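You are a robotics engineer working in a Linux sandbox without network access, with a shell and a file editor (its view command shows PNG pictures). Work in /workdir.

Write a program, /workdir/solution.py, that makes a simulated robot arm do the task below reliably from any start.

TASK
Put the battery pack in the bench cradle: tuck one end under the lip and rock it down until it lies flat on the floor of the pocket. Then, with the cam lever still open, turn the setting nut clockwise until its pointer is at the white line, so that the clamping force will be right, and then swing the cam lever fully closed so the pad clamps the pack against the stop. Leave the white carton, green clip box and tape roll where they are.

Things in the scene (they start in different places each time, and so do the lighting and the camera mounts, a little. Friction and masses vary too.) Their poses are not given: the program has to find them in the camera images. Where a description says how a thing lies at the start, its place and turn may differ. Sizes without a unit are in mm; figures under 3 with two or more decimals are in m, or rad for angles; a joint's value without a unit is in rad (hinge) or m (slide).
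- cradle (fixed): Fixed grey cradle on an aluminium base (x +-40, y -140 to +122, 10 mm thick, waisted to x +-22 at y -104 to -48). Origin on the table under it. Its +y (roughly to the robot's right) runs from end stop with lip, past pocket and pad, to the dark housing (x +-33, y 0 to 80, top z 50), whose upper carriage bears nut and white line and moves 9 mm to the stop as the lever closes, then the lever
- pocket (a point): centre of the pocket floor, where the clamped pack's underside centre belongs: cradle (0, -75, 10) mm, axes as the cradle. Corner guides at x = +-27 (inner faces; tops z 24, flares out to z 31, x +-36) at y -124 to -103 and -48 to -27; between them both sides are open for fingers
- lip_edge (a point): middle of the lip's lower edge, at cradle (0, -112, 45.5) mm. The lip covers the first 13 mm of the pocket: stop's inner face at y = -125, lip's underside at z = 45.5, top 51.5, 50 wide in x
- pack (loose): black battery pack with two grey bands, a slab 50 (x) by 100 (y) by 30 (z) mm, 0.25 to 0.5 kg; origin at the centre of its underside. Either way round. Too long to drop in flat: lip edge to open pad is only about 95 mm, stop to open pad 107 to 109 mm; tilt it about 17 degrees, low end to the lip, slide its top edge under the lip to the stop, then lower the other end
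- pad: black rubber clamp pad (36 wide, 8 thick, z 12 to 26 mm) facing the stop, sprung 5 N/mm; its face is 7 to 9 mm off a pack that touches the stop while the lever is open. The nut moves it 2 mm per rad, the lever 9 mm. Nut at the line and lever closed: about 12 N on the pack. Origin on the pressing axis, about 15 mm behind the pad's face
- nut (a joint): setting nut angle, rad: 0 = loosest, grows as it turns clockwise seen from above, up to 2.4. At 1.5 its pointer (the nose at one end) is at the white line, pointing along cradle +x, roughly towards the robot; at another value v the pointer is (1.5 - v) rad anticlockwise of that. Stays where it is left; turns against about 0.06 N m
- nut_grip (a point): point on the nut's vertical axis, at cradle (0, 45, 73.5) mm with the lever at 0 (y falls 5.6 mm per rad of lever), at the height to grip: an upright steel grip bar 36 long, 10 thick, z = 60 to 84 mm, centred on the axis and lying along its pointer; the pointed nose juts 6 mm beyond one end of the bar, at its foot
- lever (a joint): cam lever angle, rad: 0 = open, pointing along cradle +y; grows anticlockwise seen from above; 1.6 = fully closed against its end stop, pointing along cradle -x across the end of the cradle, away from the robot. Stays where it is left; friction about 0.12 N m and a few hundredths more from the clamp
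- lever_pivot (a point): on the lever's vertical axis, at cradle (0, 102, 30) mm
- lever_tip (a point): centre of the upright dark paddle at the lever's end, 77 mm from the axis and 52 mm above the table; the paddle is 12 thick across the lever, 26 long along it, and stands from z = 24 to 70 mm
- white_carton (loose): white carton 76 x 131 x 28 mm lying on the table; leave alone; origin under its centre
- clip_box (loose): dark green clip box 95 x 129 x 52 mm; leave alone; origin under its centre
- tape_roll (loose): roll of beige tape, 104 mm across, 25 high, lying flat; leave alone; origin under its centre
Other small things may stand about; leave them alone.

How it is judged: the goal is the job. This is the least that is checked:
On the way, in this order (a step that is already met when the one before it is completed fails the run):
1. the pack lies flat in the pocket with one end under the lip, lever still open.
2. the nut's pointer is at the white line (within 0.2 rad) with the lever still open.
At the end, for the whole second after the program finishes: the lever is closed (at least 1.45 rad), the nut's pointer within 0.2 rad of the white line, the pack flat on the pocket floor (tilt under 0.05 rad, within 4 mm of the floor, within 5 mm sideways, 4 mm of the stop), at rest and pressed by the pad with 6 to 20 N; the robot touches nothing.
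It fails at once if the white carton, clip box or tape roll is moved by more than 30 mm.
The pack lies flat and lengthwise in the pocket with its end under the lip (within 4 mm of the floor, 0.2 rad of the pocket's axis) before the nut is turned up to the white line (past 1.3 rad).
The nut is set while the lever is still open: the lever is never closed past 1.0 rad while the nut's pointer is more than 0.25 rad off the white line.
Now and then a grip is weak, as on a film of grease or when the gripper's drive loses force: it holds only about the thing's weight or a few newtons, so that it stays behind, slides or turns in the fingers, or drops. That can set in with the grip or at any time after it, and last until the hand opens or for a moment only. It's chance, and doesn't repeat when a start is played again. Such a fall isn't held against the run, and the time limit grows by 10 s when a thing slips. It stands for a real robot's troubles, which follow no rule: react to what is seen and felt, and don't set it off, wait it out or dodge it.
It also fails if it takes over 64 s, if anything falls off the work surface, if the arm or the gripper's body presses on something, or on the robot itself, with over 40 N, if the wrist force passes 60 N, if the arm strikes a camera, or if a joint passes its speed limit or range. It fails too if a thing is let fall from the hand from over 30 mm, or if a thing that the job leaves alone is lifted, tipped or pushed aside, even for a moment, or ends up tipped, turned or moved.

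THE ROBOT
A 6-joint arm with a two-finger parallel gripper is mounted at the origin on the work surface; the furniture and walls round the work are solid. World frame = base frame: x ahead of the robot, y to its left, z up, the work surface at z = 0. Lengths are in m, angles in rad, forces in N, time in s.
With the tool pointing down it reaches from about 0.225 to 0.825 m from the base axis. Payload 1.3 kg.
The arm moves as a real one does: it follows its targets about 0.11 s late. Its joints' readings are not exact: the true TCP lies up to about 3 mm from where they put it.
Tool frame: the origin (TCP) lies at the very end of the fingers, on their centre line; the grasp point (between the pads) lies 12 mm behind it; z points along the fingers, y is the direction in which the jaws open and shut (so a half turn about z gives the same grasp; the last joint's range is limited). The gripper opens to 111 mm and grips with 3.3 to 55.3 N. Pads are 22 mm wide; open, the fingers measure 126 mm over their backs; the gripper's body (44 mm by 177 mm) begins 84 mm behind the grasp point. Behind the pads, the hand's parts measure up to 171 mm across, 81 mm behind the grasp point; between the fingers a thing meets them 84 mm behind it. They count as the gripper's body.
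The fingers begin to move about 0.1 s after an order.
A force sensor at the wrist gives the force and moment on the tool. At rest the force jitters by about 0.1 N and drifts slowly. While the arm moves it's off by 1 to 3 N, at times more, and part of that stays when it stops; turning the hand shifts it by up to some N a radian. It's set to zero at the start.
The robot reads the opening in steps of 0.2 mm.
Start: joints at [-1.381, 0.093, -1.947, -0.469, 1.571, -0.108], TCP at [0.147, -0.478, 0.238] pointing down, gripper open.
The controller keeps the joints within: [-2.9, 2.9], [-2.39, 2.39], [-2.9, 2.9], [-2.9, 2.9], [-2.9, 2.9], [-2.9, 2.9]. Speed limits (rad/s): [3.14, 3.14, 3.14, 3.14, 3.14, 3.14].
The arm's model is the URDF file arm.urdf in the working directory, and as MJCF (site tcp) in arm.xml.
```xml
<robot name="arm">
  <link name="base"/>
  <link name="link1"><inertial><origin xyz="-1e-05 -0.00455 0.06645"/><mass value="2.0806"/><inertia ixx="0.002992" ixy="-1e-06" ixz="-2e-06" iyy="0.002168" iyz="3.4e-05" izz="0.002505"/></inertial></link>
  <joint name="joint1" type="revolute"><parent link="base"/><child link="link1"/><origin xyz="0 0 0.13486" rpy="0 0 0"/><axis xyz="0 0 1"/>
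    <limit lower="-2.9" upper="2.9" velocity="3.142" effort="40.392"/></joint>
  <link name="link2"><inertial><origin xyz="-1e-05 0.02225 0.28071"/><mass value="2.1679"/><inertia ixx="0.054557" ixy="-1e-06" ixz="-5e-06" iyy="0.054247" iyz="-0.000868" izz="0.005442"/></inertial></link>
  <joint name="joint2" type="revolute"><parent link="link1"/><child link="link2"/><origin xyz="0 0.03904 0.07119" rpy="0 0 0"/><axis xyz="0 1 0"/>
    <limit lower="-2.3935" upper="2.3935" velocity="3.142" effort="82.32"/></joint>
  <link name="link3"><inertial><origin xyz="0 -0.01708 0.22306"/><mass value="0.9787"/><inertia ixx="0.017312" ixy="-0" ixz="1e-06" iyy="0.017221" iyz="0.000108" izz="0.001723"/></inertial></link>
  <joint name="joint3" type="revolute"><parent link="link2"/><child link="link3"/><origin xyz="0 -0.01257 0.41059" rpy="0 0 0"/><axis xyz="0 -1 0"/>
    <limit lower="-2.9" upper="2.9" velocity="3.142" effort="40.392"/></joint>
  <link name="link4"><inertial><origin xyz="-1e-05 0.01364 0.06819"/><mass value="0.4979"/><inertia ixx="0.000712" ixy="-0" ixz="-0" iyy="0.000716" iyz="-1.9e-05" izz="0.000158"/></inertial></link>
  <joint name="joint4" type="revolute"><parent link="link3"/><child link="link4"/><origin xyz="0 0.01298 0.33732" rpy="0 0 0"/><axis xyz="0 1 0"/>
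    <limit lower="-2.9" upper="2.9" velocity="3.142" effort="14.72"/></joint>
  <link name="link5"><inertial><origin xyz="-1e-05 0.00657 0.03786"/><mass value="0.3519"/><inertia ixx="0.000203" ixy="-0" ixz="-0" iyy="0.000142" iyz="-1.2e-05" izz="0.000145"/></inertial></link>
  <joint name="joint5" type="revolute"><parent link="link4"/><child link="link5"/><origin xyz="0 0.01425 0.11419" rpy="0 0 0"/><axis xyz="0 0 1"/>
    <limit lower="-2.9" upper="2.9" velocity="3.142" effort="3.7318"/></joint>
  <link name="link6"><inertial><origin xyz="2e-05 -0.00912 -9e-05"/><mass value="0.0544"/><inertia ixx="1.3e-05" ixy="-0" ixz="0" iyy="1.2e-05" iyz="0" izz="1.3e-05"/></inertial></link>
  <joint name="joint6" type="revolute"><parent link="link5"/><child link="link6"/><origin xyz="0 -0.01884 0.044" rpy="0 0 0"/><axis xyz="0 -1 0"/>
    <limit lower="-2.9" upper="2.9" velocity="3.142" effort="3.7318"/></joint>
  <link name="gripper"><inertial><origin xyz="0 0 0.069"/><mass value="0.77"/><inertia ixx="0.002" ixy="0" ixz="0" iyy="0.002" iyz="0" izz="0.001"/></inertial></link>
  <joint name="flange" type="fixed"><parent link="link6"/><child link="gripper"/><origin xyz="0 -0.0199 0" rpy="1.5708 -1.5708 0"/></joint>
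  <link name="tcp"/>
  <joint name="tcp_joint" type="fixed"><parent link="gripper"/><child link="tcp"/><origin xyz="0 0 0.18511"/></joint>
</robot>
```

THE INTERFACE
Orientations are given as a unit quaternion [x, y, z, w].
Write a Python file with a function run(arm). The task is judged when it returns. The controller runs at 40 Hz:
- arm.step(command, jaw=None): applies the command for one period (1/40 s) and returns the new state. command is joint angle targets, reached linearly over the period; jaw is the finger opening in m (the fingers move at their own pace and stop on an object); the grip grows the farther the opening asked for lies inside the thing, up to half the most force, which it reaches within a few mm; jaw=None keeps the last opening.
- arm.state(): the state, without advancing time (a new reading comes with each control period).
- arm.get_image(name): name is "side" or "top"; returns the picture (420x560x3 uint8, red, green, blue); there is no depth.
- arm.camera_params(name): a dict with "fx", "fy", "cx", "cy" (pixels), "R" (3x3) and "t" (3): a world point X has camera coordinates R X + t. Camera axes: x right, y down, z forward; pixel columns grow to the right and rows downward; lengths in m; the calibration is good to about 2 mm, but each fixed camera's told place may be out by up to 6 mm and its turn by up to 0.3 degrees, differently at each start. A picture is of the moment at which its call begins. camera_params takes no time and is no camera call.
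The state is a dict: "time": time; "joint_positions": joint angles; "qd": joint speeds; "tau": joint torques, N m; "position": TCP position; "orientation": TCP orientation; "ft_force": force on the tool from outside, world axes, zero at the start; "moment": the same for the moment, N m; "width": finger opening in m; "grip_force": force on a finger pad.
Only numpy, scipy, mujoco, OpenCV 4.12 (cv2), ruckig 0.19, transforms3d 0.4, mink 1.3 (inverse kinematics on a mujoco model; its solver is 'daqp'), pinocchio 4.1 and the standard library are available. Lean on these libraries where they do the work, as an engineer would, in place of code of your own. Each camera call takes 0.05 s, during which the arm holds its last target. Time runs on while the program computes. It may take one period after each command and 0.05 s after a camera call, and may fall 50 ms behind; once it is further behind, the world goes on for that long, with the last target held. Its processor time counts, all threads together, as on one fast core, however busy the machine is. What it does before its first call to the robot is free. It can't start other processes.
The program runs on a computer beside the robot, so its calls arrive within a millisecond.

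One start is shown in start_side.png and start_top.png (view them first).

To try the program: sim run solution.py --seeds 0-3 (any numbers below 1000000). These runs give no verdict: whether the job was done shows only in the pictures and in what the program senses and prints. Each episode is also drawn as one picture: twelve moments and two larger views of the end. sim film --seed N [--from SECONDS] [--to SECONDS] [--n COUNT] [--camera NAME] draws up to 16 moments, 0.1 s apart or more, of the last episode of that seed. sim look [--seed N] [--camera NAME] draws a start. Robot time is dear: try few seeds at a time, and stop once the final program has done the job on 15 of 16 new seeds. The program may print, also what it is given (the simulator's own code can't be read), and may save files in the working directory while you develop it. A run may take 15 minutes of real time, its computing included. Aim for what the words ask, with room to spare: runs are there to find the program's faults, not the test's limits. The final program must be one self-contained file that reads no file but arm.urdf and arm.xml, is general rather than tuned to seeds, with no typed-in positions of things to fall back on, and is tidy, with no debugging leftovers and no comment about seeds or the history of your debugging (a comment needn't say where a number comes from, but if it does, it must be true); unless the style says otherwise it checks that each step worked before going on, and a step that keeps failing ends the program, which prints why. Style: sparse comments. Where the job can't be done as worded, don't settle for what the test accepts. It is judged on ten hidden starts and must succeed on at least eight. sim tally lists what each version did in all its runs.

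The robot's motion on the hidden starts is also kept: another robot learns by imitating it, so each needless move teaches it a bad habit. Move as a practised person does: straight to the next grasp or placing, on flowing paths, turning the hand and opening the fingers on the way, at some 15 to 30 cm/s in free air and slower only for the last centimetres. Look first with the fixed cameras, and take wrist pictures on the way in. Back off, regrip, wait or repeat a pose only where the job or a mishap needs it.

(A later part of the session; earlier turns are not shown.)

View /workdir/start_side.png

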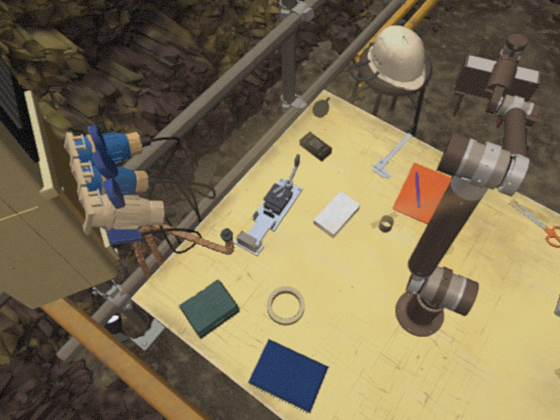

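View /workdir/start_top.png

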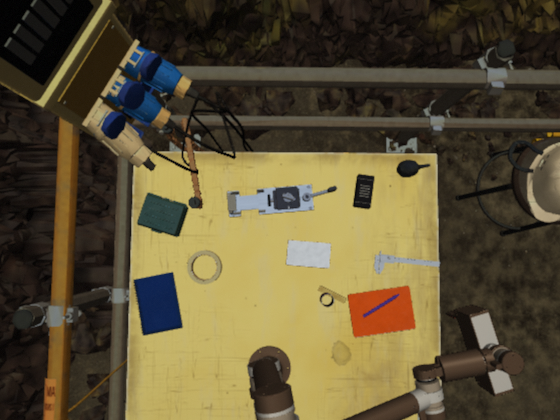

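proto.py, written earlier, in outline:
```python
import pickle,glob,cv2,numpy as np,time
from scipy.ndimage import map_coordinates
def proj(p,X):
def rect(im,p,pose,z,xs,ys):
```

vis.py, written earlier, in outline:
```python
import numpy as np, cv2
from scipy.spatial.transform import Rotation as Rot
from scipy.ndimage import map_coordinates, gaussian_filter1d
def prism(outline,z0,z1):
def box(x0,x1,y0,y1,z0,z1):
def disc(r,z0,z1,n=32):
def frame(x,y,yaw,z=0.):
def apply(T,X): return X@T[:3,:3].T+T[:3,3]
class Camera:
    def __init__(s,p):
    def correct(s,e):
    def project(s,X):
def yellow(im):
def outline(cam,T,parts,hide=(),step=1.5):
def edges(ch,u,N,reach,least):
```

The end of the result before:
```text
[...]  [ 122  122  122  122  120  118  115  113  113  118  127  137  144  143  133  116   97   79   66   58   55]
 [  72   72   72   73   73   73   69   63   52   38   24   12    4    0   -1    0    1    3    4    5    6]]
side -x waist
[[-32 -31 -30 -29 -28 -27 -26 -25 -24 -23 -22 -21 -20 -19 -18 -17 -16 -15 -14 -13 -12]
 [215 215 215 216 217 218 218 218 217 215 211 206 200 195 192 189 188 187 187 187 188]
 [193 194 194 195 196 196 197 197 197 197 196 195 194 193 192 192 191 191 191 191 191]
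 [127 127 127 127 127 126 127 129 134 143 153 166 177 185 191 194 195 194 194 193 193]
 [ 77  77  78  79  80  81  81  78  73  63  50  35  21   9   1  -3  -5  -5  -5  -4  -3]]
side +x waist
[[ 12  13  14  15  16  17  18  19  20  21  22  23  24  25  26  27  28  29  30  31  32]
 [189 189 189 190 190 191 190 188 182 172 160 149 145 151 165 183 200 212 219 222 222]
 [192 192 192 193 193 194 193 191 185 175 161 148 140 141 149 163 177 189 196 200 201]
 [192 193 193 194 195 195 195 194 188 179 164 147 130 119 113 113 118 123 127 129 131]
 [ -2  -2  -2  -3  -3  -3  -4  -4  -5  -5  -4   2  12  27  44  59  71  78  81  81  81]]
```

```bash
cd /workdir; cat > t3.py <<'E'
from proto import *
from vis import *
np.set_printoptions(linewidth=200,suppress=True)
d=D[0]
print('clamps',tri(d,(403*560/553,137*560/553),(279*560/553,105*560/553)),tri(d,(437*560/553,115*560/553),(280*560/553,100*560/553)))
def hand(s):
    R=Rot.from_quat(s['orientation']).as_matrix();T=np.eye(4);T[:3,:3]=np.c_[R[:,1],R[:,0],-R[:,2]];T[:3,3]=s['position'];return T
def rectT(im,p,T,z,xs,ys):
    X,Y=np.meshgrid(xs,ys,indexing='xy');u=proj(p,apply(T,np.stack([X,Y,X*0+z],-1))).astype(np.float32);return cv2.remap(im,u[...,0],u[...,1],cv2.INTER_CUBIC)
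out=[]
for d in D[:4]:
    out.append(np.hstack([rectT(d[n][0],d[n+'_p'],hand(d['state']),.168,np.arange(-.12,.12,.0005),np.arange(-.07,.07,.0005)) for n in('top','side')]+[rectT(d[n][0],d[n+'_p'],np.eye(4),.0,np.arange(-.08,.08,.0005),np.arange(-.07,.07,.0005)) for n in('top','side')]))
cv2.imwrite('z.png',np.vstack(out)[...,::-1])
# rails
im=np.hstack([D[0]['top'][0],D[0]['side'][0]])[...,::-1];cv2.imwrite('y.png',cv2.resize(np.clip(im*1.6,0,255).astype(np.uint8),None,fx=2,fy=2))
E
python t3.py
```

View /workdir/z.png

View /workdir/y.png

```text
clamps [ 0.70457352 -0.39811091  0.00282685] [ 0.8321983  -0.58440653 -0.21308159]
```

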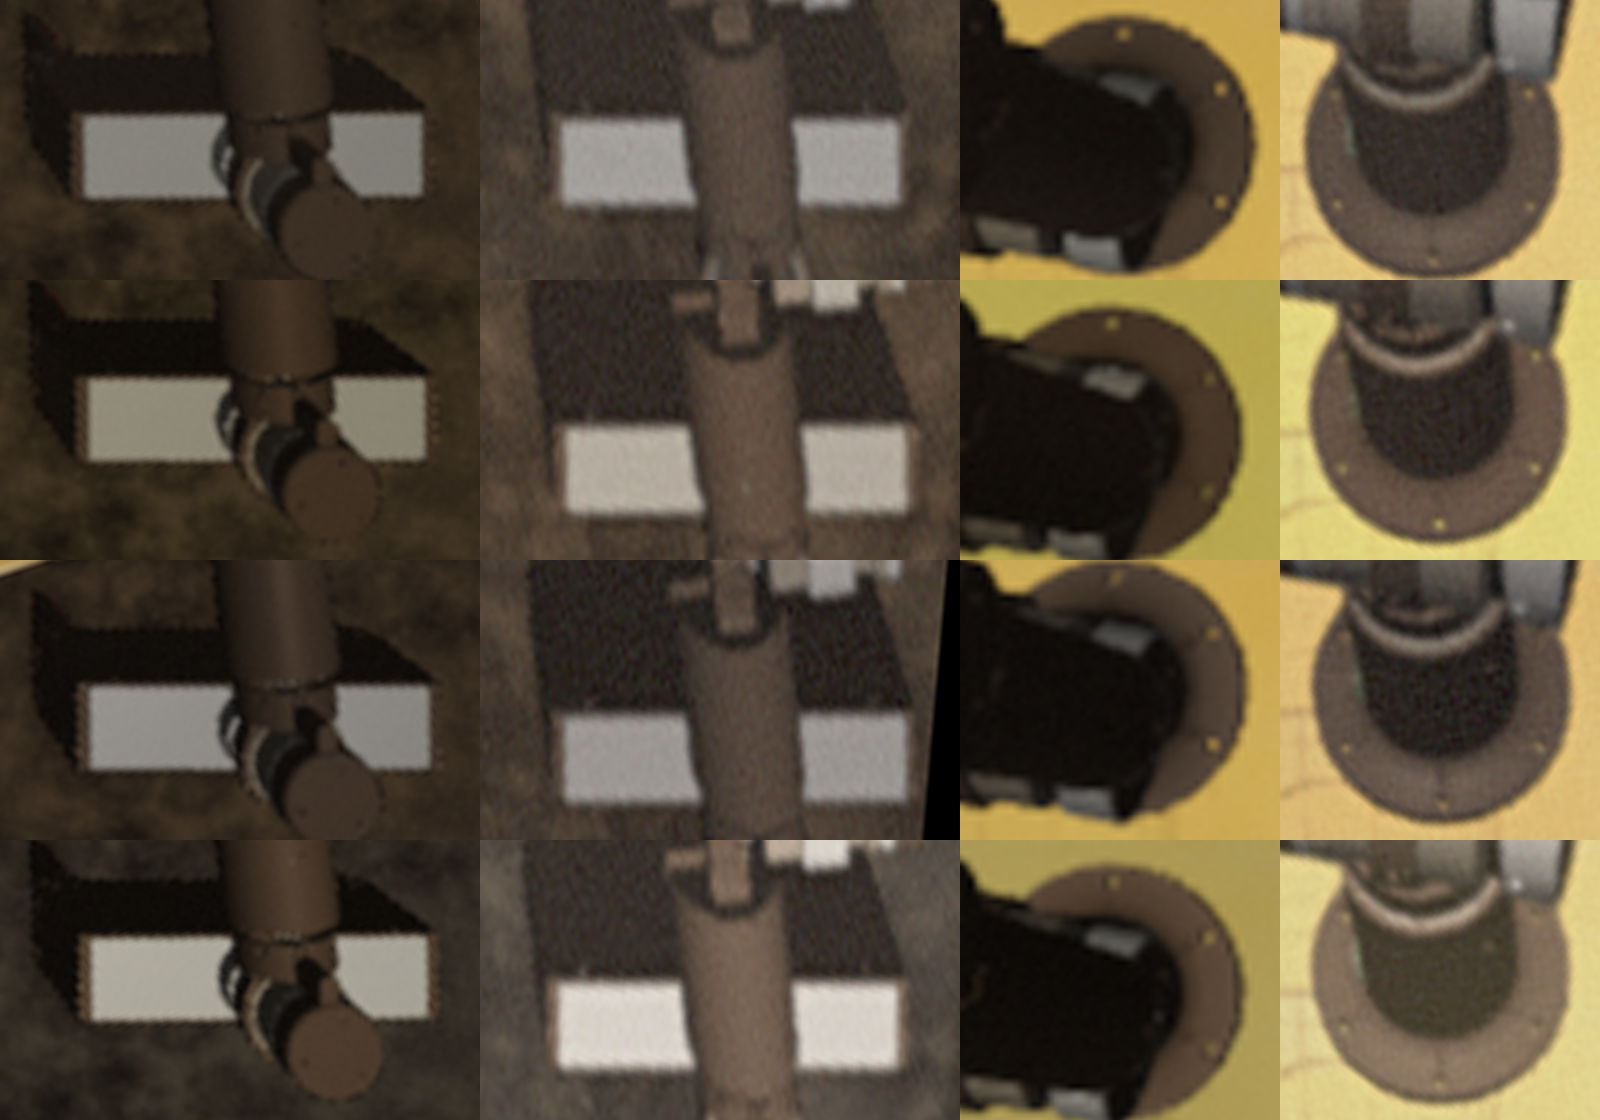

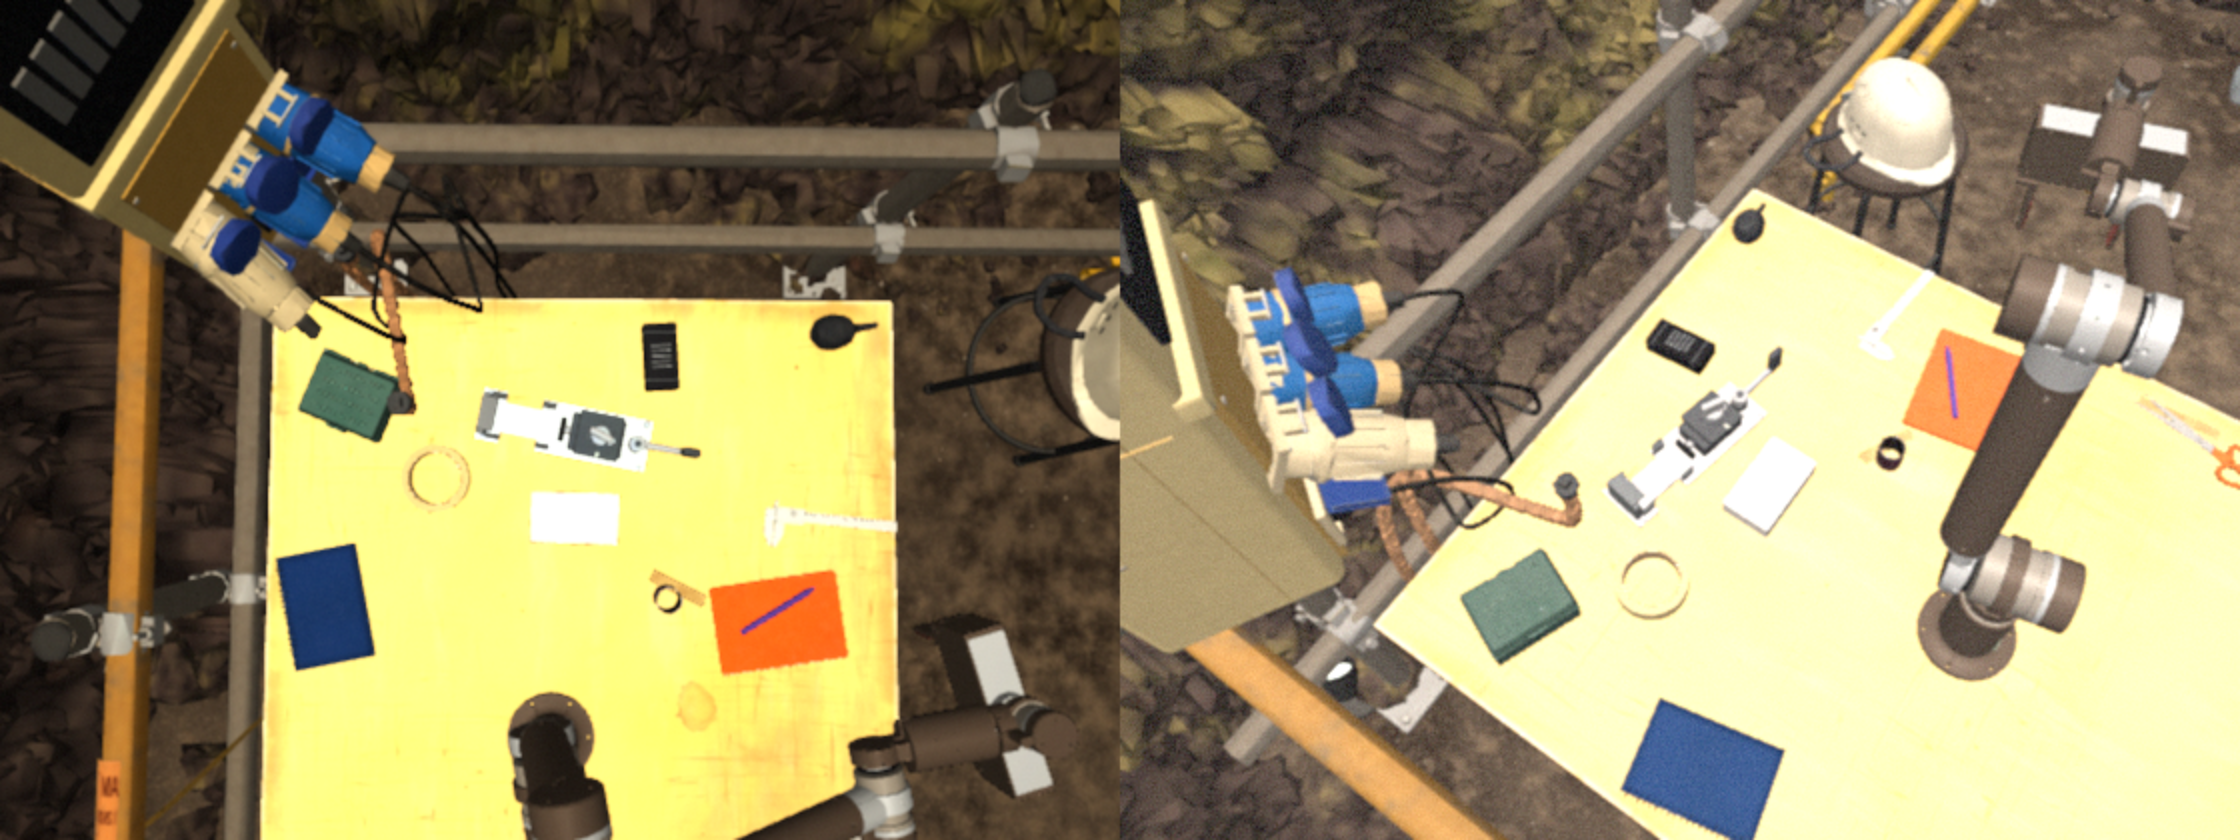

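```bash
cd /workdir; cat > p_vision.py <<'E'
"""Tuck a battery pack into the bench cradle, set the nut, close the cam lever."""
import cv2
import mujoco
import numpy as np
from scipy.ndimage import gaussian_filter1d, map_coordinates
from scipy.spatial.transform import Rotation

cv2.setNumThreads(1)
MM = 1e-3
DT = 1 / 40


class Failure(Exception):
    """A step that cannot be made to work."""


# ---------------------------------------------------------------- geometry

def frame(x=0.0, y=0.0, z=0.0, yaw=0.0, tilt=0.0, roll=0.0):
    """Pose to matrix; a positive tilt raises the +y end."""
    T = np.eye(4)
    T[:3, :3] = Rotation.from_euler("ZXY", [yaw, tilt, roll]).as_matrix()
    T[:3, 3] = x, y, z
    return T


def apply(T, points):
    return points @ T[:3, :3].T + T[:3, 3]


def prism(outline, z0, z1):
    return np.array([(x, y, z) for z in (z0, z1) for x, y in outline]) * MM


def box(x0, x1, y0, y1, z0, z1):
    return prism([(x0, y0), (x1, y0), (x1, y1), (x0, y1)], z0, z1)


def disc(radius, z0, z1, corners=24):
    a = np.arange(corners) * 2 * np.pi / corners
    return prism(radius * np.c_[np.cos(a), np.sin(a)], z0, z1)


PACK = box(-25, 25, -50, 50, 0, 30)
CRADLE_BASE = [box(-40, 40, -140, -104, 0, 10), box(-22, 22, -104, -48, 0, 10),
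               box(-40, 40, -48, 122, 0, 10)]
HOUSING = box(-33, 33, 0, 80, 10, 58)
LIP = box(-27, 27, -137, -112, 10, 52)
CRADLE_TOP = [HOUSING, LIP, box(-36, 36, -124, -103, 24, 31),
              box(-36, 36, -48, -27, 24, 31), box(-20, 10, 100, 190, 24, 40)]
PADDLE = box(-6, 6, 64, 90, 24, 70)
NUT_BAR = box(-18, 18, -5, 5, 60, 84)
NUT_FOOT = [disc(15, 58, 60), prism([(15, -5), (24, 0), (15, 5)], 58, 62)]
ROBOT_FOOT = disc(63.5, 0, 5)
HAND_PLATE = box(-85, 85, -21.5, 21.5, 168, 168)
HAND_BODY = box(-89, 89, -22, 22, 96, 168)


# ------------------------------------------------------------------ vision

def yellowness(image):
    return image @ np.float32([0.5, 0.5, -1.0])


def brightness(image):
    return image @ np.float32([1 / 3, 1 / 3, 1 / 3])


def whiteness(image):
    return image @ np.float32([-0.25, -0.25, 1.5])


class Camera:
    """Pinhole camera with a correction to its told place, turn and focal length."""

    def __init__(self, params):
        self.told_R = np.array(params["R"])
        self.told_place = -self.told_R.T @ params["t"]
        self.told_focal = np.array([params["fx"], params["fy"]])
        self.centre = np.array([params["cx"], params["cy"]])
        self.correct(np.zeros(7))

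    def correct(self, error):
        self.place = self.told_place + error[:3]
        self.R = self.told_R @ Rotation.from_rotvec(error[3:6]).as_matrix()
        self.focal = self.told_focal * (1 + error[6])

    def project(self, points):
        c = (points - self.place) @ self.R.T
        return c[..., :2] / c[..., 2:] * self.focal + self.centre

    def slope(self, points, normals):
        """Pixels along each image normal per metre that its point moves."""
        c = (points - self.place) @ self.R.T
        n = normals * self.focal / c[:, 2:]
        return np.c_[n, -(n * c[:, :2]).sum(1) / c[:, 2]] @ self.R

    def hull(self, points):
        """Indices, pixels, outward normals and side lengths of a convex part's outline."""
        pixels = self.project(points)
        index = cv2.convexHull(pixels.astype(np.float32))
        index = cv2.convexHull(pixels.astype(np.float32), returnPoints=False)[:, 0]
        sides = np.roll(pixels[index], -1, 0) - pixels[index]
        lengths = np.linalg.norm(sides, axis=1)
        return index, pixels[index], sides[:, ::-1] * [1, -1] / lengths[:, None], lengths

    def outline(self, T, parts, hidden_by=()):
        """Points on the visible outline of convex parts (in their frame), and its image normals."""
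        hulls = [self.hull(apply(T, part)) for part in parts]
        points, normals, owners = [], [], []
        for k, (part, (index, _, normal, lengths)) in enumerate(zip(parts, hulls)):
            margin = 1.5 if len(index) < 10 else 0.5
            for a, b, n, length in zip(part[index], part[np.roll(index, -1)], normal, lengths):
                count = int((length - 2 * margin) / 1.2)
                if count > 0:
                    t = np.linspace(margin / length, 1 - margin / length, count + 2)[1:-1]
                    points.append(a + t[:, None] * (b - a))
                    normals += [n] * count
                    owners += [k] * count
        points, normals, owners = np.vstack(points), np.array(normals), np.array(owners)
        outside = self.project(apply(T, points)) + normals
        keep = np.ones(len(points), bool)
        for k, (_, corners, normal, _) in enumerate(hulls + [self.hull(h) for h in hidden_by]):
            keep &= (owners == k) | ((outside @ normal.T - (corners * normal).sum(1)).max(1) > 0.7)
        return points[keep], normals[keep]


def find_edges(channel, pixels, normals, reach):
    """Offset along each normal to the steepest rise of the channel, and whether there is one."""
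    s = np.arange(-reach - 2, reach + 2.01, 0.25)
    at = pixels[:, None] + s[:, None] * normals[:, None]
    profile = map_coordinates(channel, [at[..., 1], at[..., 0]], order=1, mode="nearest")
    rise = 4 * gaussian_filter1d(profile, 2.4, axis=1, order=1)[:, 8:-8]
    peak = rise.argmax(1)
    i = peak.clip(1, rise.shape[1] - 2)
    a, b, c = (rise[np.arange(len(i)), i + k] for k in (-1, 0, 1))
    offset = s[8:-8][i] + 0.125 * (a - c) / np.minimum(a - 2 * b + c, -1e-6)
    return np.where(peak == i, offset, 0.0), (peak == i) & (b > 10)


def fit_outline(views, place, guess, spread, parts, reaches=(5, 3, 2)):
    """Adjust the parameters of place() until the parts' outline lies on the pictures' edges.

    views are (camera, channel, hiding parts). Returns the parameters, the share of the
    outline that was found, and for each view the matched (points, normals, pixels).
    """
    guess, spread = np.array(guess, float), np.array(spread, float)
    p = guess.copy()
    for reach in reaches:
        T = place(p)
        nudged = [(place(p + 1e-5 * e) - T) / 1e-5 for e in np.eye(len(p))]
        rows, seen = [], []
        for camera, channel, hidden_by in views:
            points, normals = camera.outline(T, parts, hidden_by)
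            world = apply(T, points)
            pixels, slope = camera.project(world), camera.slope(world, normals)
            offset, found = find_edges(channel, pixels, normals, reach)
            rows.append(np.c_[offset, found, np.array([(apply(D, points) * slope).sum(1) for D in nudged]).T])
            seen.append((points, normals, pixels + offset[:, None] * normals))
        table = np.vstack(rows)
        offset, found, J = table[:, 0], table[:, 1], table[:, 2:]
        step = np.zeros(len(p))
        for scale in (reach, reach / 2, 0.6, 0.4):
            w = found / (1 + ((offset - J @ step) / scale) ** 2)
            step = np.linalg.solve(J.T @ (J * w[:, None]) + np.diag(spread ** -2),
                                   J.T @ (w * offset) + (guess - p) / spread ** 2)
        p += step
    good = (found > 0) & (abs(offset - J @ step) < 0.8)
    split = np.split(good, np.cumsum([len(r) for r in rows])[:-1])
    return p, good.sum() / max(len(good), 1), [tuple(a[g] for a in s) for s, g in zip(seen, split)]
E
cat > t4.py <<'E'
exec(open('p_vision.py').read())
import pickle,glob
np.set_printoptions(linewidth=200,suppress=True,precision=2)
D=[pickle.load(open(f,'rb')) for f in sorted(glob.glob('cap/*.pkl'))];res=pickle.load(open('res.pkl','rb'))
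model=mujoco.MjModel.from_xml_path('arm.xml');data=mujoco.MjData(model)
def hand(s):
    R=Rotation.from_quat(s['orientation']).as_matrix();T=np.eye(4);T[:3,:3]=np.c_[-R[:,1],-R[:,0],-R[:,2]];T[:3,3]=s['position'];return T
def capsules(q):
    data.qpos[:]=q;mujoco.mj_kinematics(model,data);P=data.xpos.copy();g=data.site_xpos[0];up=(P[7]-g)/np.linalg.norm(P[7]-g)
    ball=np.array([(x,y,z) for x in(-1,0,1) for y in(-1,0,1) for z in(-1,0,1) if x or y or z],float);ball/=np.linalg.norm(ball,axis=1)[:,None]
    return [np.vstack([a+r*ball,b+r*ball]) for a,b,r in((P[1]*[1,1,.35],P[1],.048),(P[1],P[2],.07),(P[2],P[3],.06),(P[3],P[4],.055),(P[4],P[6],.036),(P[7],P[7]+.05*up,.032))]
out=[];S=[]
for d,o in zip(D,res):
    caps=capsules(d['state']['joint_positions']);H=hand(d['state']);row=[];s=[]
    for k,n in enumerate(('top','side')):
        cam=Camera(d[n+'_p']);im=d[n][0];v=cv2.resize(im,None,fx=3,fy=3)
        for name,ch,T0,parts,hid in(('foot',yellowness(im),np.eye(4),[ROBOT_FOOT],caps),('hand',-whiteness(im),H,[HAND_PLATE],caps),('cradle',yellowness(im),frame(*o['top'][:2],0,o['top'][2]),CRADLE_BASE,[apply(frame(*o[n][:2],0,o[n][2]),h) for h in CRADLE_TOP])):
            p,sh,seen=fit_outline([(cam,ch,hid)],lambda p:frame(p[0],p[1])@T0@frame(yaw=p[2]),[0,0,0],[.02,.02,.02],parts,(7,4,2,2))
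            X,N,U=seen[0];s.append((k,name,cam,T0,X,N,U));row+=[p[0]*1e3,p[1]*1e3,sh,len(X)]
            for u in U: cv2.circle(v,tuple(np.int32(u*3+1)),1,(255,0,0),-1)
        if len(out)<2: out.append(v[...,::-1])
    print(np.array(row));S.append(s)
cv2.imwrite('z.png',np.vstack([out[0][400:],out[1][:1050]]))
# global linear fit
G=['ftop','fside','k1top','k1side','footr','footh','plx','ply','plz','plox','ploy'];ng=len(G);nl=12+3+3
A=[];B=[]
for i,s in enumerate(S):
    for k,name,cam,T,X,N,U in s:
        W=apply(T,X);u=cam.project(W);g=cam.slope(W,N);J=np.zeros((len(X),ng+nl*len(S)));b=ng+nl*i;gl=g@T[:3,:3]
        J[:,b+6*k:b+6*k+3]=-g;J[:,b+6*k+3:b+6*k+6]=np.cross(W-cam.place,g);r=(u-cam.centre)
        J[:,k]=(r*N).sum(1);J[:,2+k]=(r*N).sum(1)*((r/cam.focal)**2).sum(1)
        if name=='foot': J[:,4]=(g[:,:2]*X[:,:2]).sum(1)/.0635;J[:,5]=g[:,2]*(X[:,2]>0)
        if name=='hand': J[:,6]=gl[:,0]*np.sign(X[:,0]);J[:,7]=gl[:,1]*np.sign(X[:,1]);J[:,8]=gl[:,2];J[:,b+15:b+18]=g
        if name=='cradle': J[:,b+12:b+14]=g[:,:2];J[:,b+14]=np.cross(W-T[:3,3],g)[:,2]
        w=np.sqrt(12/len(X))/.25;A.append(J*w);B.append(((U-u)*N).sum(1)*w)
pri=np.r_[.02,.02,.1,.1,[.01]*7,np.tile(([.003]*3+[.002]*3)*2+[1,1,1]+[.0015]*3,len(S))]
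A=np.vstack(A);B=np.hstack(B);C=np.linalg.inv(A.T@A+np.diag(pri**-2));x=C@A.T@B
print({k:(round(v*1e3,2),round(e*1e3,2)) for k,v,e in zip(G,x.tolist(),np.sqrt(np.diag(C)).tolist())});print(x[ng:].reshape(-1,nl)*1e3); print(((A@x-B)**2).sum()/(12*6*16))
E
python t4.py
```

View /workdir/z.png

```text
[  4.19   1.97   1.    29.    -3.63  -9.28   1.    95.    -0.01  -0.04   1.   148.    -3.63   6.68   1.    55.    -1.46 -11.86   1.    75.    -8.98   5.37   0.94 106.  ]
[ -2.05   7.38   1.    23.    -7.98  -2.1    0.99  92.     0.02  -0.14   1.   157.    -0.81  -1.36   1.    48.    -0.46 -25.53   1.    74.     3.86 -12.02   0.97  94.  ]
[  0.01  -6.58   1.    28.    -5.25 -15.72   0.99  90.     0.01   0.     1.   137.     0.86  -1.4    1.    49.    -6.67  -2.12   0.05   4.     2.71   0.53   1.   101.  ]
[ -1.44   5.98   1.    25.    -9.36  -1.83   0.99  93.    -0.04  -0.24   1.   140.     0.54  -1.01   1.    49.     3.02 -22.42   1.    74.     5.47  -6.12   0.91  87.  ]
[  5.34   1.48   1.    28.    -1.62  -9.11   1.    93.     0.     0.01   1.   115.     8.4    9.27   1.    52.     8.18  -9.65   1.    76.     2.55   7.07   0.94 102.  ]
[  2.98   1.95   1.    27.    -5.86  -6.41   1.    91.    -0.01  -0.12   1.   140.    -0.14   3.25   1.    51.     0.91 -20.76   1.    75.     0.32   0.35   0.98 116.  ]
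[  0.46  -4.27   1.    24.    -4.63 -10.96   1.    93.    -0.     0.02   1.   139.     2.49   5.76   0.98  51.     0.98 -20.35   1.    76.     5.53   2.47   0.91  97.  ]
[  1.24  -3.53   1.    29.    -5.18 -11.11   1.    90.    -0.07   0.03   1.   148.    -0.78   5.34   0.98  53.     1.19 -18.17   1.    78.     0.72   4.73   0.95 104.  ]
[ -0.13  -4.62   1.    22.    -6.02 -14.46   1.    93.     0.01   0.1    1.   131.    -1.65  -3.45   1.    49.   -10.47  -1.68   0.04   3.     0.22  -3.46   1.    96.  ]
[  6.78   2.27   1.    27.    -0.91  -7.65   1.    95.    -0.01   0.06   1.   134.     0.12   7.02   1.    53.     2.86 -10.95   1.    79.    -7.46   5.72   0.92  97.  ]
[  1.71   3.12   1.    27.    -4.42  -6.48   1.    90.    -0.    -0.05   1.   133.    -1.09   9.41   1.    54.     1.17 -13.74   1.    74.    -0.92   6.06   0.98 103.  ]
[ -7.    -2.02   1.    18.   -11.3  -11.06   0.98  94.    -0.02  -0.07   1.   163.     7.42  -0.14   1.    50.     2.21   0.54   0.06   4.    18.1    0.65   1.   107.  ]
[  2.17   5.35   1.    27.    -5.9   -3.08   1.    91.    -0.02  -0.1    1.   140.     1.76   1.88   1.    50.     4.02 -22.86   1.    76.     2.66  -2.76   0.97 114.  ]
[ 10.42   2.94   1.    33.     1.06  -6.47   1.    94.     0.    -0.03   1.   118.    -5.61  -1.     1.    50.    -2.84 -27.33   1.    76.   -13.13  -5.58   0.95 102.  ]
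[ -1.12   3.94   1.    23.    -5.23  -5.36   1.    95.     0.    -0.1    1.   123.     3.75  -0.14   1.    50.     5.61 -22.74   1.    73.     5.14  -6.38   0.93 100.  ]
[  1.73   1.61   1.    28.    -2.88  -8.52   1.    98.     0.     0.     1.   141.    -1.26   6.21   1.    52.    -1.08 -14.7    1.    77.    -2.99   0.89   0.86  96.  ]
{'ftop': (-4.85, 0.8), 'fside': (-3.58, 0.81), 'k1top': (-1.7, 1.89), 'k1side': (1.23, 2.13), 'footr': (1.41, 0.09), 'footh': (-0.34, 1.73), 'plx': (-1.4, 0.1), 'ply': (-0.83, 0.04), 'plz': (17.24, 0.63), 'plox': (0.0, 10.0), 'ploy': (0.0, 10.0)}
[[ -0.44   0.93  -4.14   1.32  -0.8   -3.47   2.78  -1.88   4.53   1.49   2.47   0.87  -1.8   -0.45   3.51   0.48  -2.51   0.85]
 [  4.12  -2.36   0.39   3.69   0.99  -0.98   1.03   1.68   0.57  -0.99   0.31  -1.51   6.26  -8.     2.4    0.12  -2.74   0.82]
 [  0.7    4.16  -2.7   -0.85   1.28   0.84   0.5    1.4   -0.61  -0.99  -0.82  -1.97   2.82   5.14   0.06   0.08  -3.02   0.85]
 [  5.3   -1.46   1.22   2.49   0.11  -4.04   0.03   1.31   0.76  -0.81   1.36   1.56   6.59  -4.77   4.83   0.08  -1.62   0.24]
 [ -1.17   1.19  -2.54   1.61  -0.81  -2.46  -3.31  -2.76   4.09   2.66  -2.19   0.95  -2.05  -0.48   2.6    0.41  -3.53   0.46]
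 [  3.18   0.31   0.87   1.01  -1.45  -3.53   0.53  -1.14  -1.26   0.85   0.74   0.38   1.03  -0.91   4.46  -0.41  -2.53   0.73]
 [  2.16   2.29   1.18  -0.17   0.5    1.73  -0.58  -3.45  -1.97   0.79  -2.07  -3.82   3.49   1.52  -1.58  -0.19  -2.4    1.53]
 [  4.18   2.41   0.16  -0.02  -1.24   0.39   0.58  -2.79  -0.67   0.91   0.83  -0.98   3.04   2.28  -0.31   0.62  -2.21   0.75]
 [ -4.2   13.3  -13.58   4.92   4.59  -2.39   9.64   2.95   6.15  -2.7   -8.11  -5.24   2.33   6.21   4.05  -2.54  -0.8  -13.77]
 [ -0.37   0.11  -3.93   1.15  -2.41  -3.24   0.16  -2.07   3.62   1.84   1.92   1.83  -3.83  -0.86   4.42   0.78  -2.2    0.55]
 [  1.65   0.21   0.34   2.09   0.17  -2.5    1.19  -4.61   0.53   2.35   1.19   0.34   2.61  -2.13   2.89   0.92  -3.33   1.01]
 [  5.69   2.57  -0.23   0.63   3.17  -1.23  -4.23  -1.    -2.52  -1.07  -0.52   2.53  10.22   1.57   2.17   0.87  -2.4    1.56]
 [  2.8   -1.19   0.47   2.25  -0.83  -4.14  -0.36  -1.77  -2.01  -0.28   0.64   1.7    1.48  -3.7    4.71   0.13  -2.09   1.09]
 [ -0.53  -0.28  -1.38   1.73  -4.42  -2.23   2.71   0.58  -1.26  -1.01   3.21  -0.21  -6.29  -2.83   2.82   0.3   -2.84   1.53]
 [  2.4   -1.76  -1.93   2.06   1.17   0.05  -2.02   1.38   2.55  -0.72   0.29   0.7    4.14  -4.68   0.17   1.18  -2.05   1.32]
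 [  0.23   0.64  -2.56   2.03   0.63   0.04   1.67  -2.35   2.4    1.11   0.49  -1.58   1.06  -2.51   2.12   0.89  -3.15   0.46]]
0.6297731624397694
```

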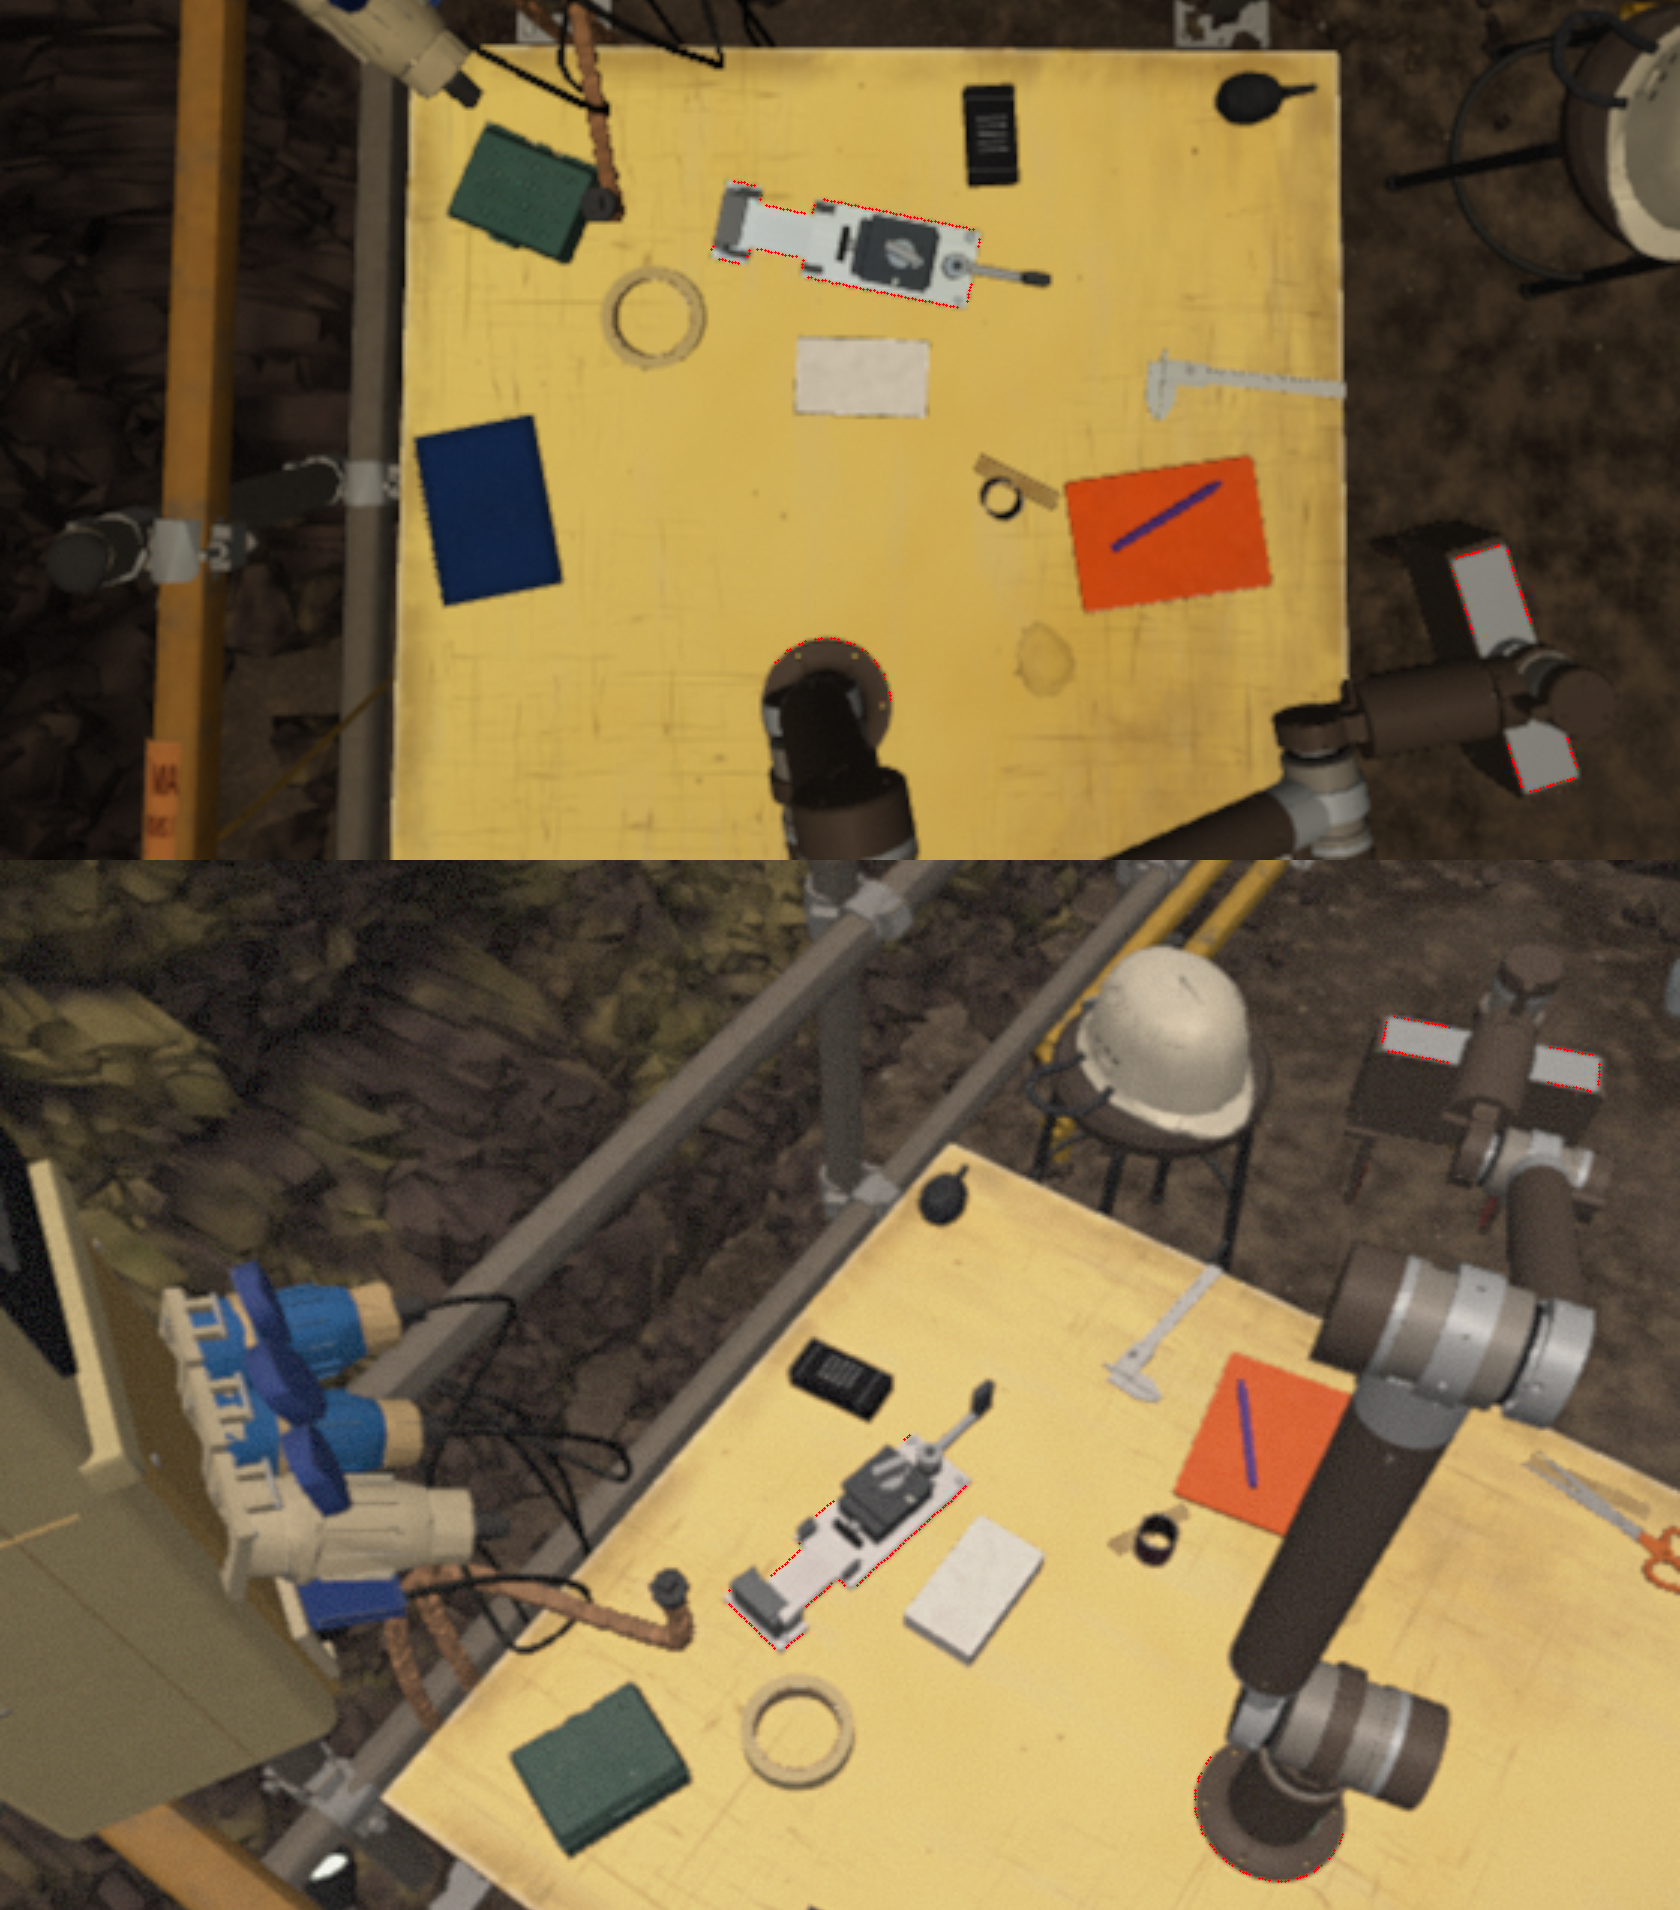

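```bash
cd /workdir; sed -i 's/^ROBOT_FOOT.*/ROBOT_FOOT = disc(65, 0, 5)/; s/^HAND_PLATE.*/HAND_PLATE = box(-83.6, 83.6, -20.7, 20.7, 185, 185)/; s/^HAND_BODY.*/HAND_BODY = box(-89, 89, -22, 22, 96, 185)/; /index = cv2.convexHull(pixels.astype(np.float32))$/d' p_vision.py
sed -i "s/'plox','ploy'/'biastop','biasside'/; s/        if name=='foot': J/        J[:,9+k]=300*(name=='cradle')\n&/" t4.py; python t4.py | tail -18
```

```text
{'ftop': (-0.57, 0.95), 'fside': (0.49, 0.93), 'k1top': (-2.91, 1.82), 'k1side': (-2.45, 1.97), 'footr': (-0.28, 0.09), 'footh': (1.01, 1.74), 'plx': (-0.41, 0.1), 'ply': (-0.1, 0.04), 'plz': (0.74, 0.65), 'biastop': (-0.25, 0.07), 'biasside': (-0.9, 0.08)}
[[-1.89  0.5  -4.04  1.02 -1.05 -3.35  2.29 -1.76  4.75  1.45  1.84  1.27 -3.51 -0.33  2.56 -0.17 -0.86 -0.1 ]
 [ 2.77 -2.62  0.31  3.43  0.7  -0.92  0.46  1.77  1.02 -1.14 -0.26 -1.18  4.05 -7.49  0.81 -0.47 -1.09 -0.24]
 [-0.83  3.51 -2.39 -1.31  1.03  0.83 -0.16  0.23 -0.92 -1.82 -1.32 -1.69  0.21  5.29 -1.41 -0.41 -0.97  1.06]
 [ 3.55 -1.73  1.51  2.24  0.07 -4.09 -0.36  1.6   1.4  -0.85  0.72  2.1   4.39 -4.26  3.37 -0.55 -0.18 -0.68]
 [-2.63  0.83 -2.5   1.37 -1.05 -2.39 -3.74 -2.87  4.17  2.56 -2.9   1.37 -4.42 -0.46  1.44 -0.3  -1.92 -0.5 ]
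 [ 1.78  0.01  0.74  0.76 -1.76 -3.37 -0.   -1.19 -1.14  0.8   0.1   0.74 -0.78 -1.14  3.73 -1.09 -0.91 -0.39]
 [ 0.88  1.96  0.97 -0.41  0.14  1.87 -1.03 -3.5  -1.83  0.72 -2.78 -3.43  1.27  1.45 -2.65 -0.84 -0.74  0.4 ]
 [ 2.74  2.13  0.38 -0.35 -1.43  0.47  0.05 -2.74 -0.44  0.82  0.3  -0.53  0.79  2.34 -1.77 -0.02 -0.56 -0.31]
 [ 1.52  2.63 -3.01 -0.68 -0.41  0.17  0.45  2.55 -0.59 -1.69 -0.04 -1.77  0.47  3.57 -0.8  -0.54 -1.3   0.38]
 [-2.05 -0.28 -3.57  0.88 -2.46 -3.18 -0.43 -2.02  4.08  1.75  1.33  2.25 -6.07 -0.81  2.6   0.03 -0.62 -0.19]
 [ 0.15 -0.06  0.59  1.76  0.02 -2.42  0.71 -4.6   0.96  2.22  0.57  0.76  0.43 -1.91  1.64  0.26 -1.69  0.07]
 [ 4.45  1.89  0.36  0.05  2.85 -1.46 -4.09 -0.25 -1.61 -0.79 -1.72  2.88  8.64  2.06  1.25  0.44 -1.15  0.36]
 [ 1.38 -1.42  0.28  2.03 -1.08 -3.97 -0.84 -1.78 -1.96 -0.36 -0.07  2.07 -0.32 -3.84  4.09 -0.54 -0.49 -0.14]
 [-1.89 -0.62 -1.44  1.48 -4.68 -2.08  2.12  0.6  -0.98 -1.12  2.62  0.19 -8.7  -2.79  1.51 -0.36 -1.22  0.48]
 [ 1.   -2.17 -2.14  1.74  0.86  0.2  -2.52  1.5   2.55 -0.71 -0.38  1.05  1.82 -4.81 -1.34  0.5  -0.43  0.14]
 [-1.12  0.23 -2.6   1.73  0.34  0.18  1.09 -2.28  2.63  1.03 -0.09 -1.16 -0.93 -2.51  0.73  0.23 -1.48 -0.48]]
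0.26713027066419714
```

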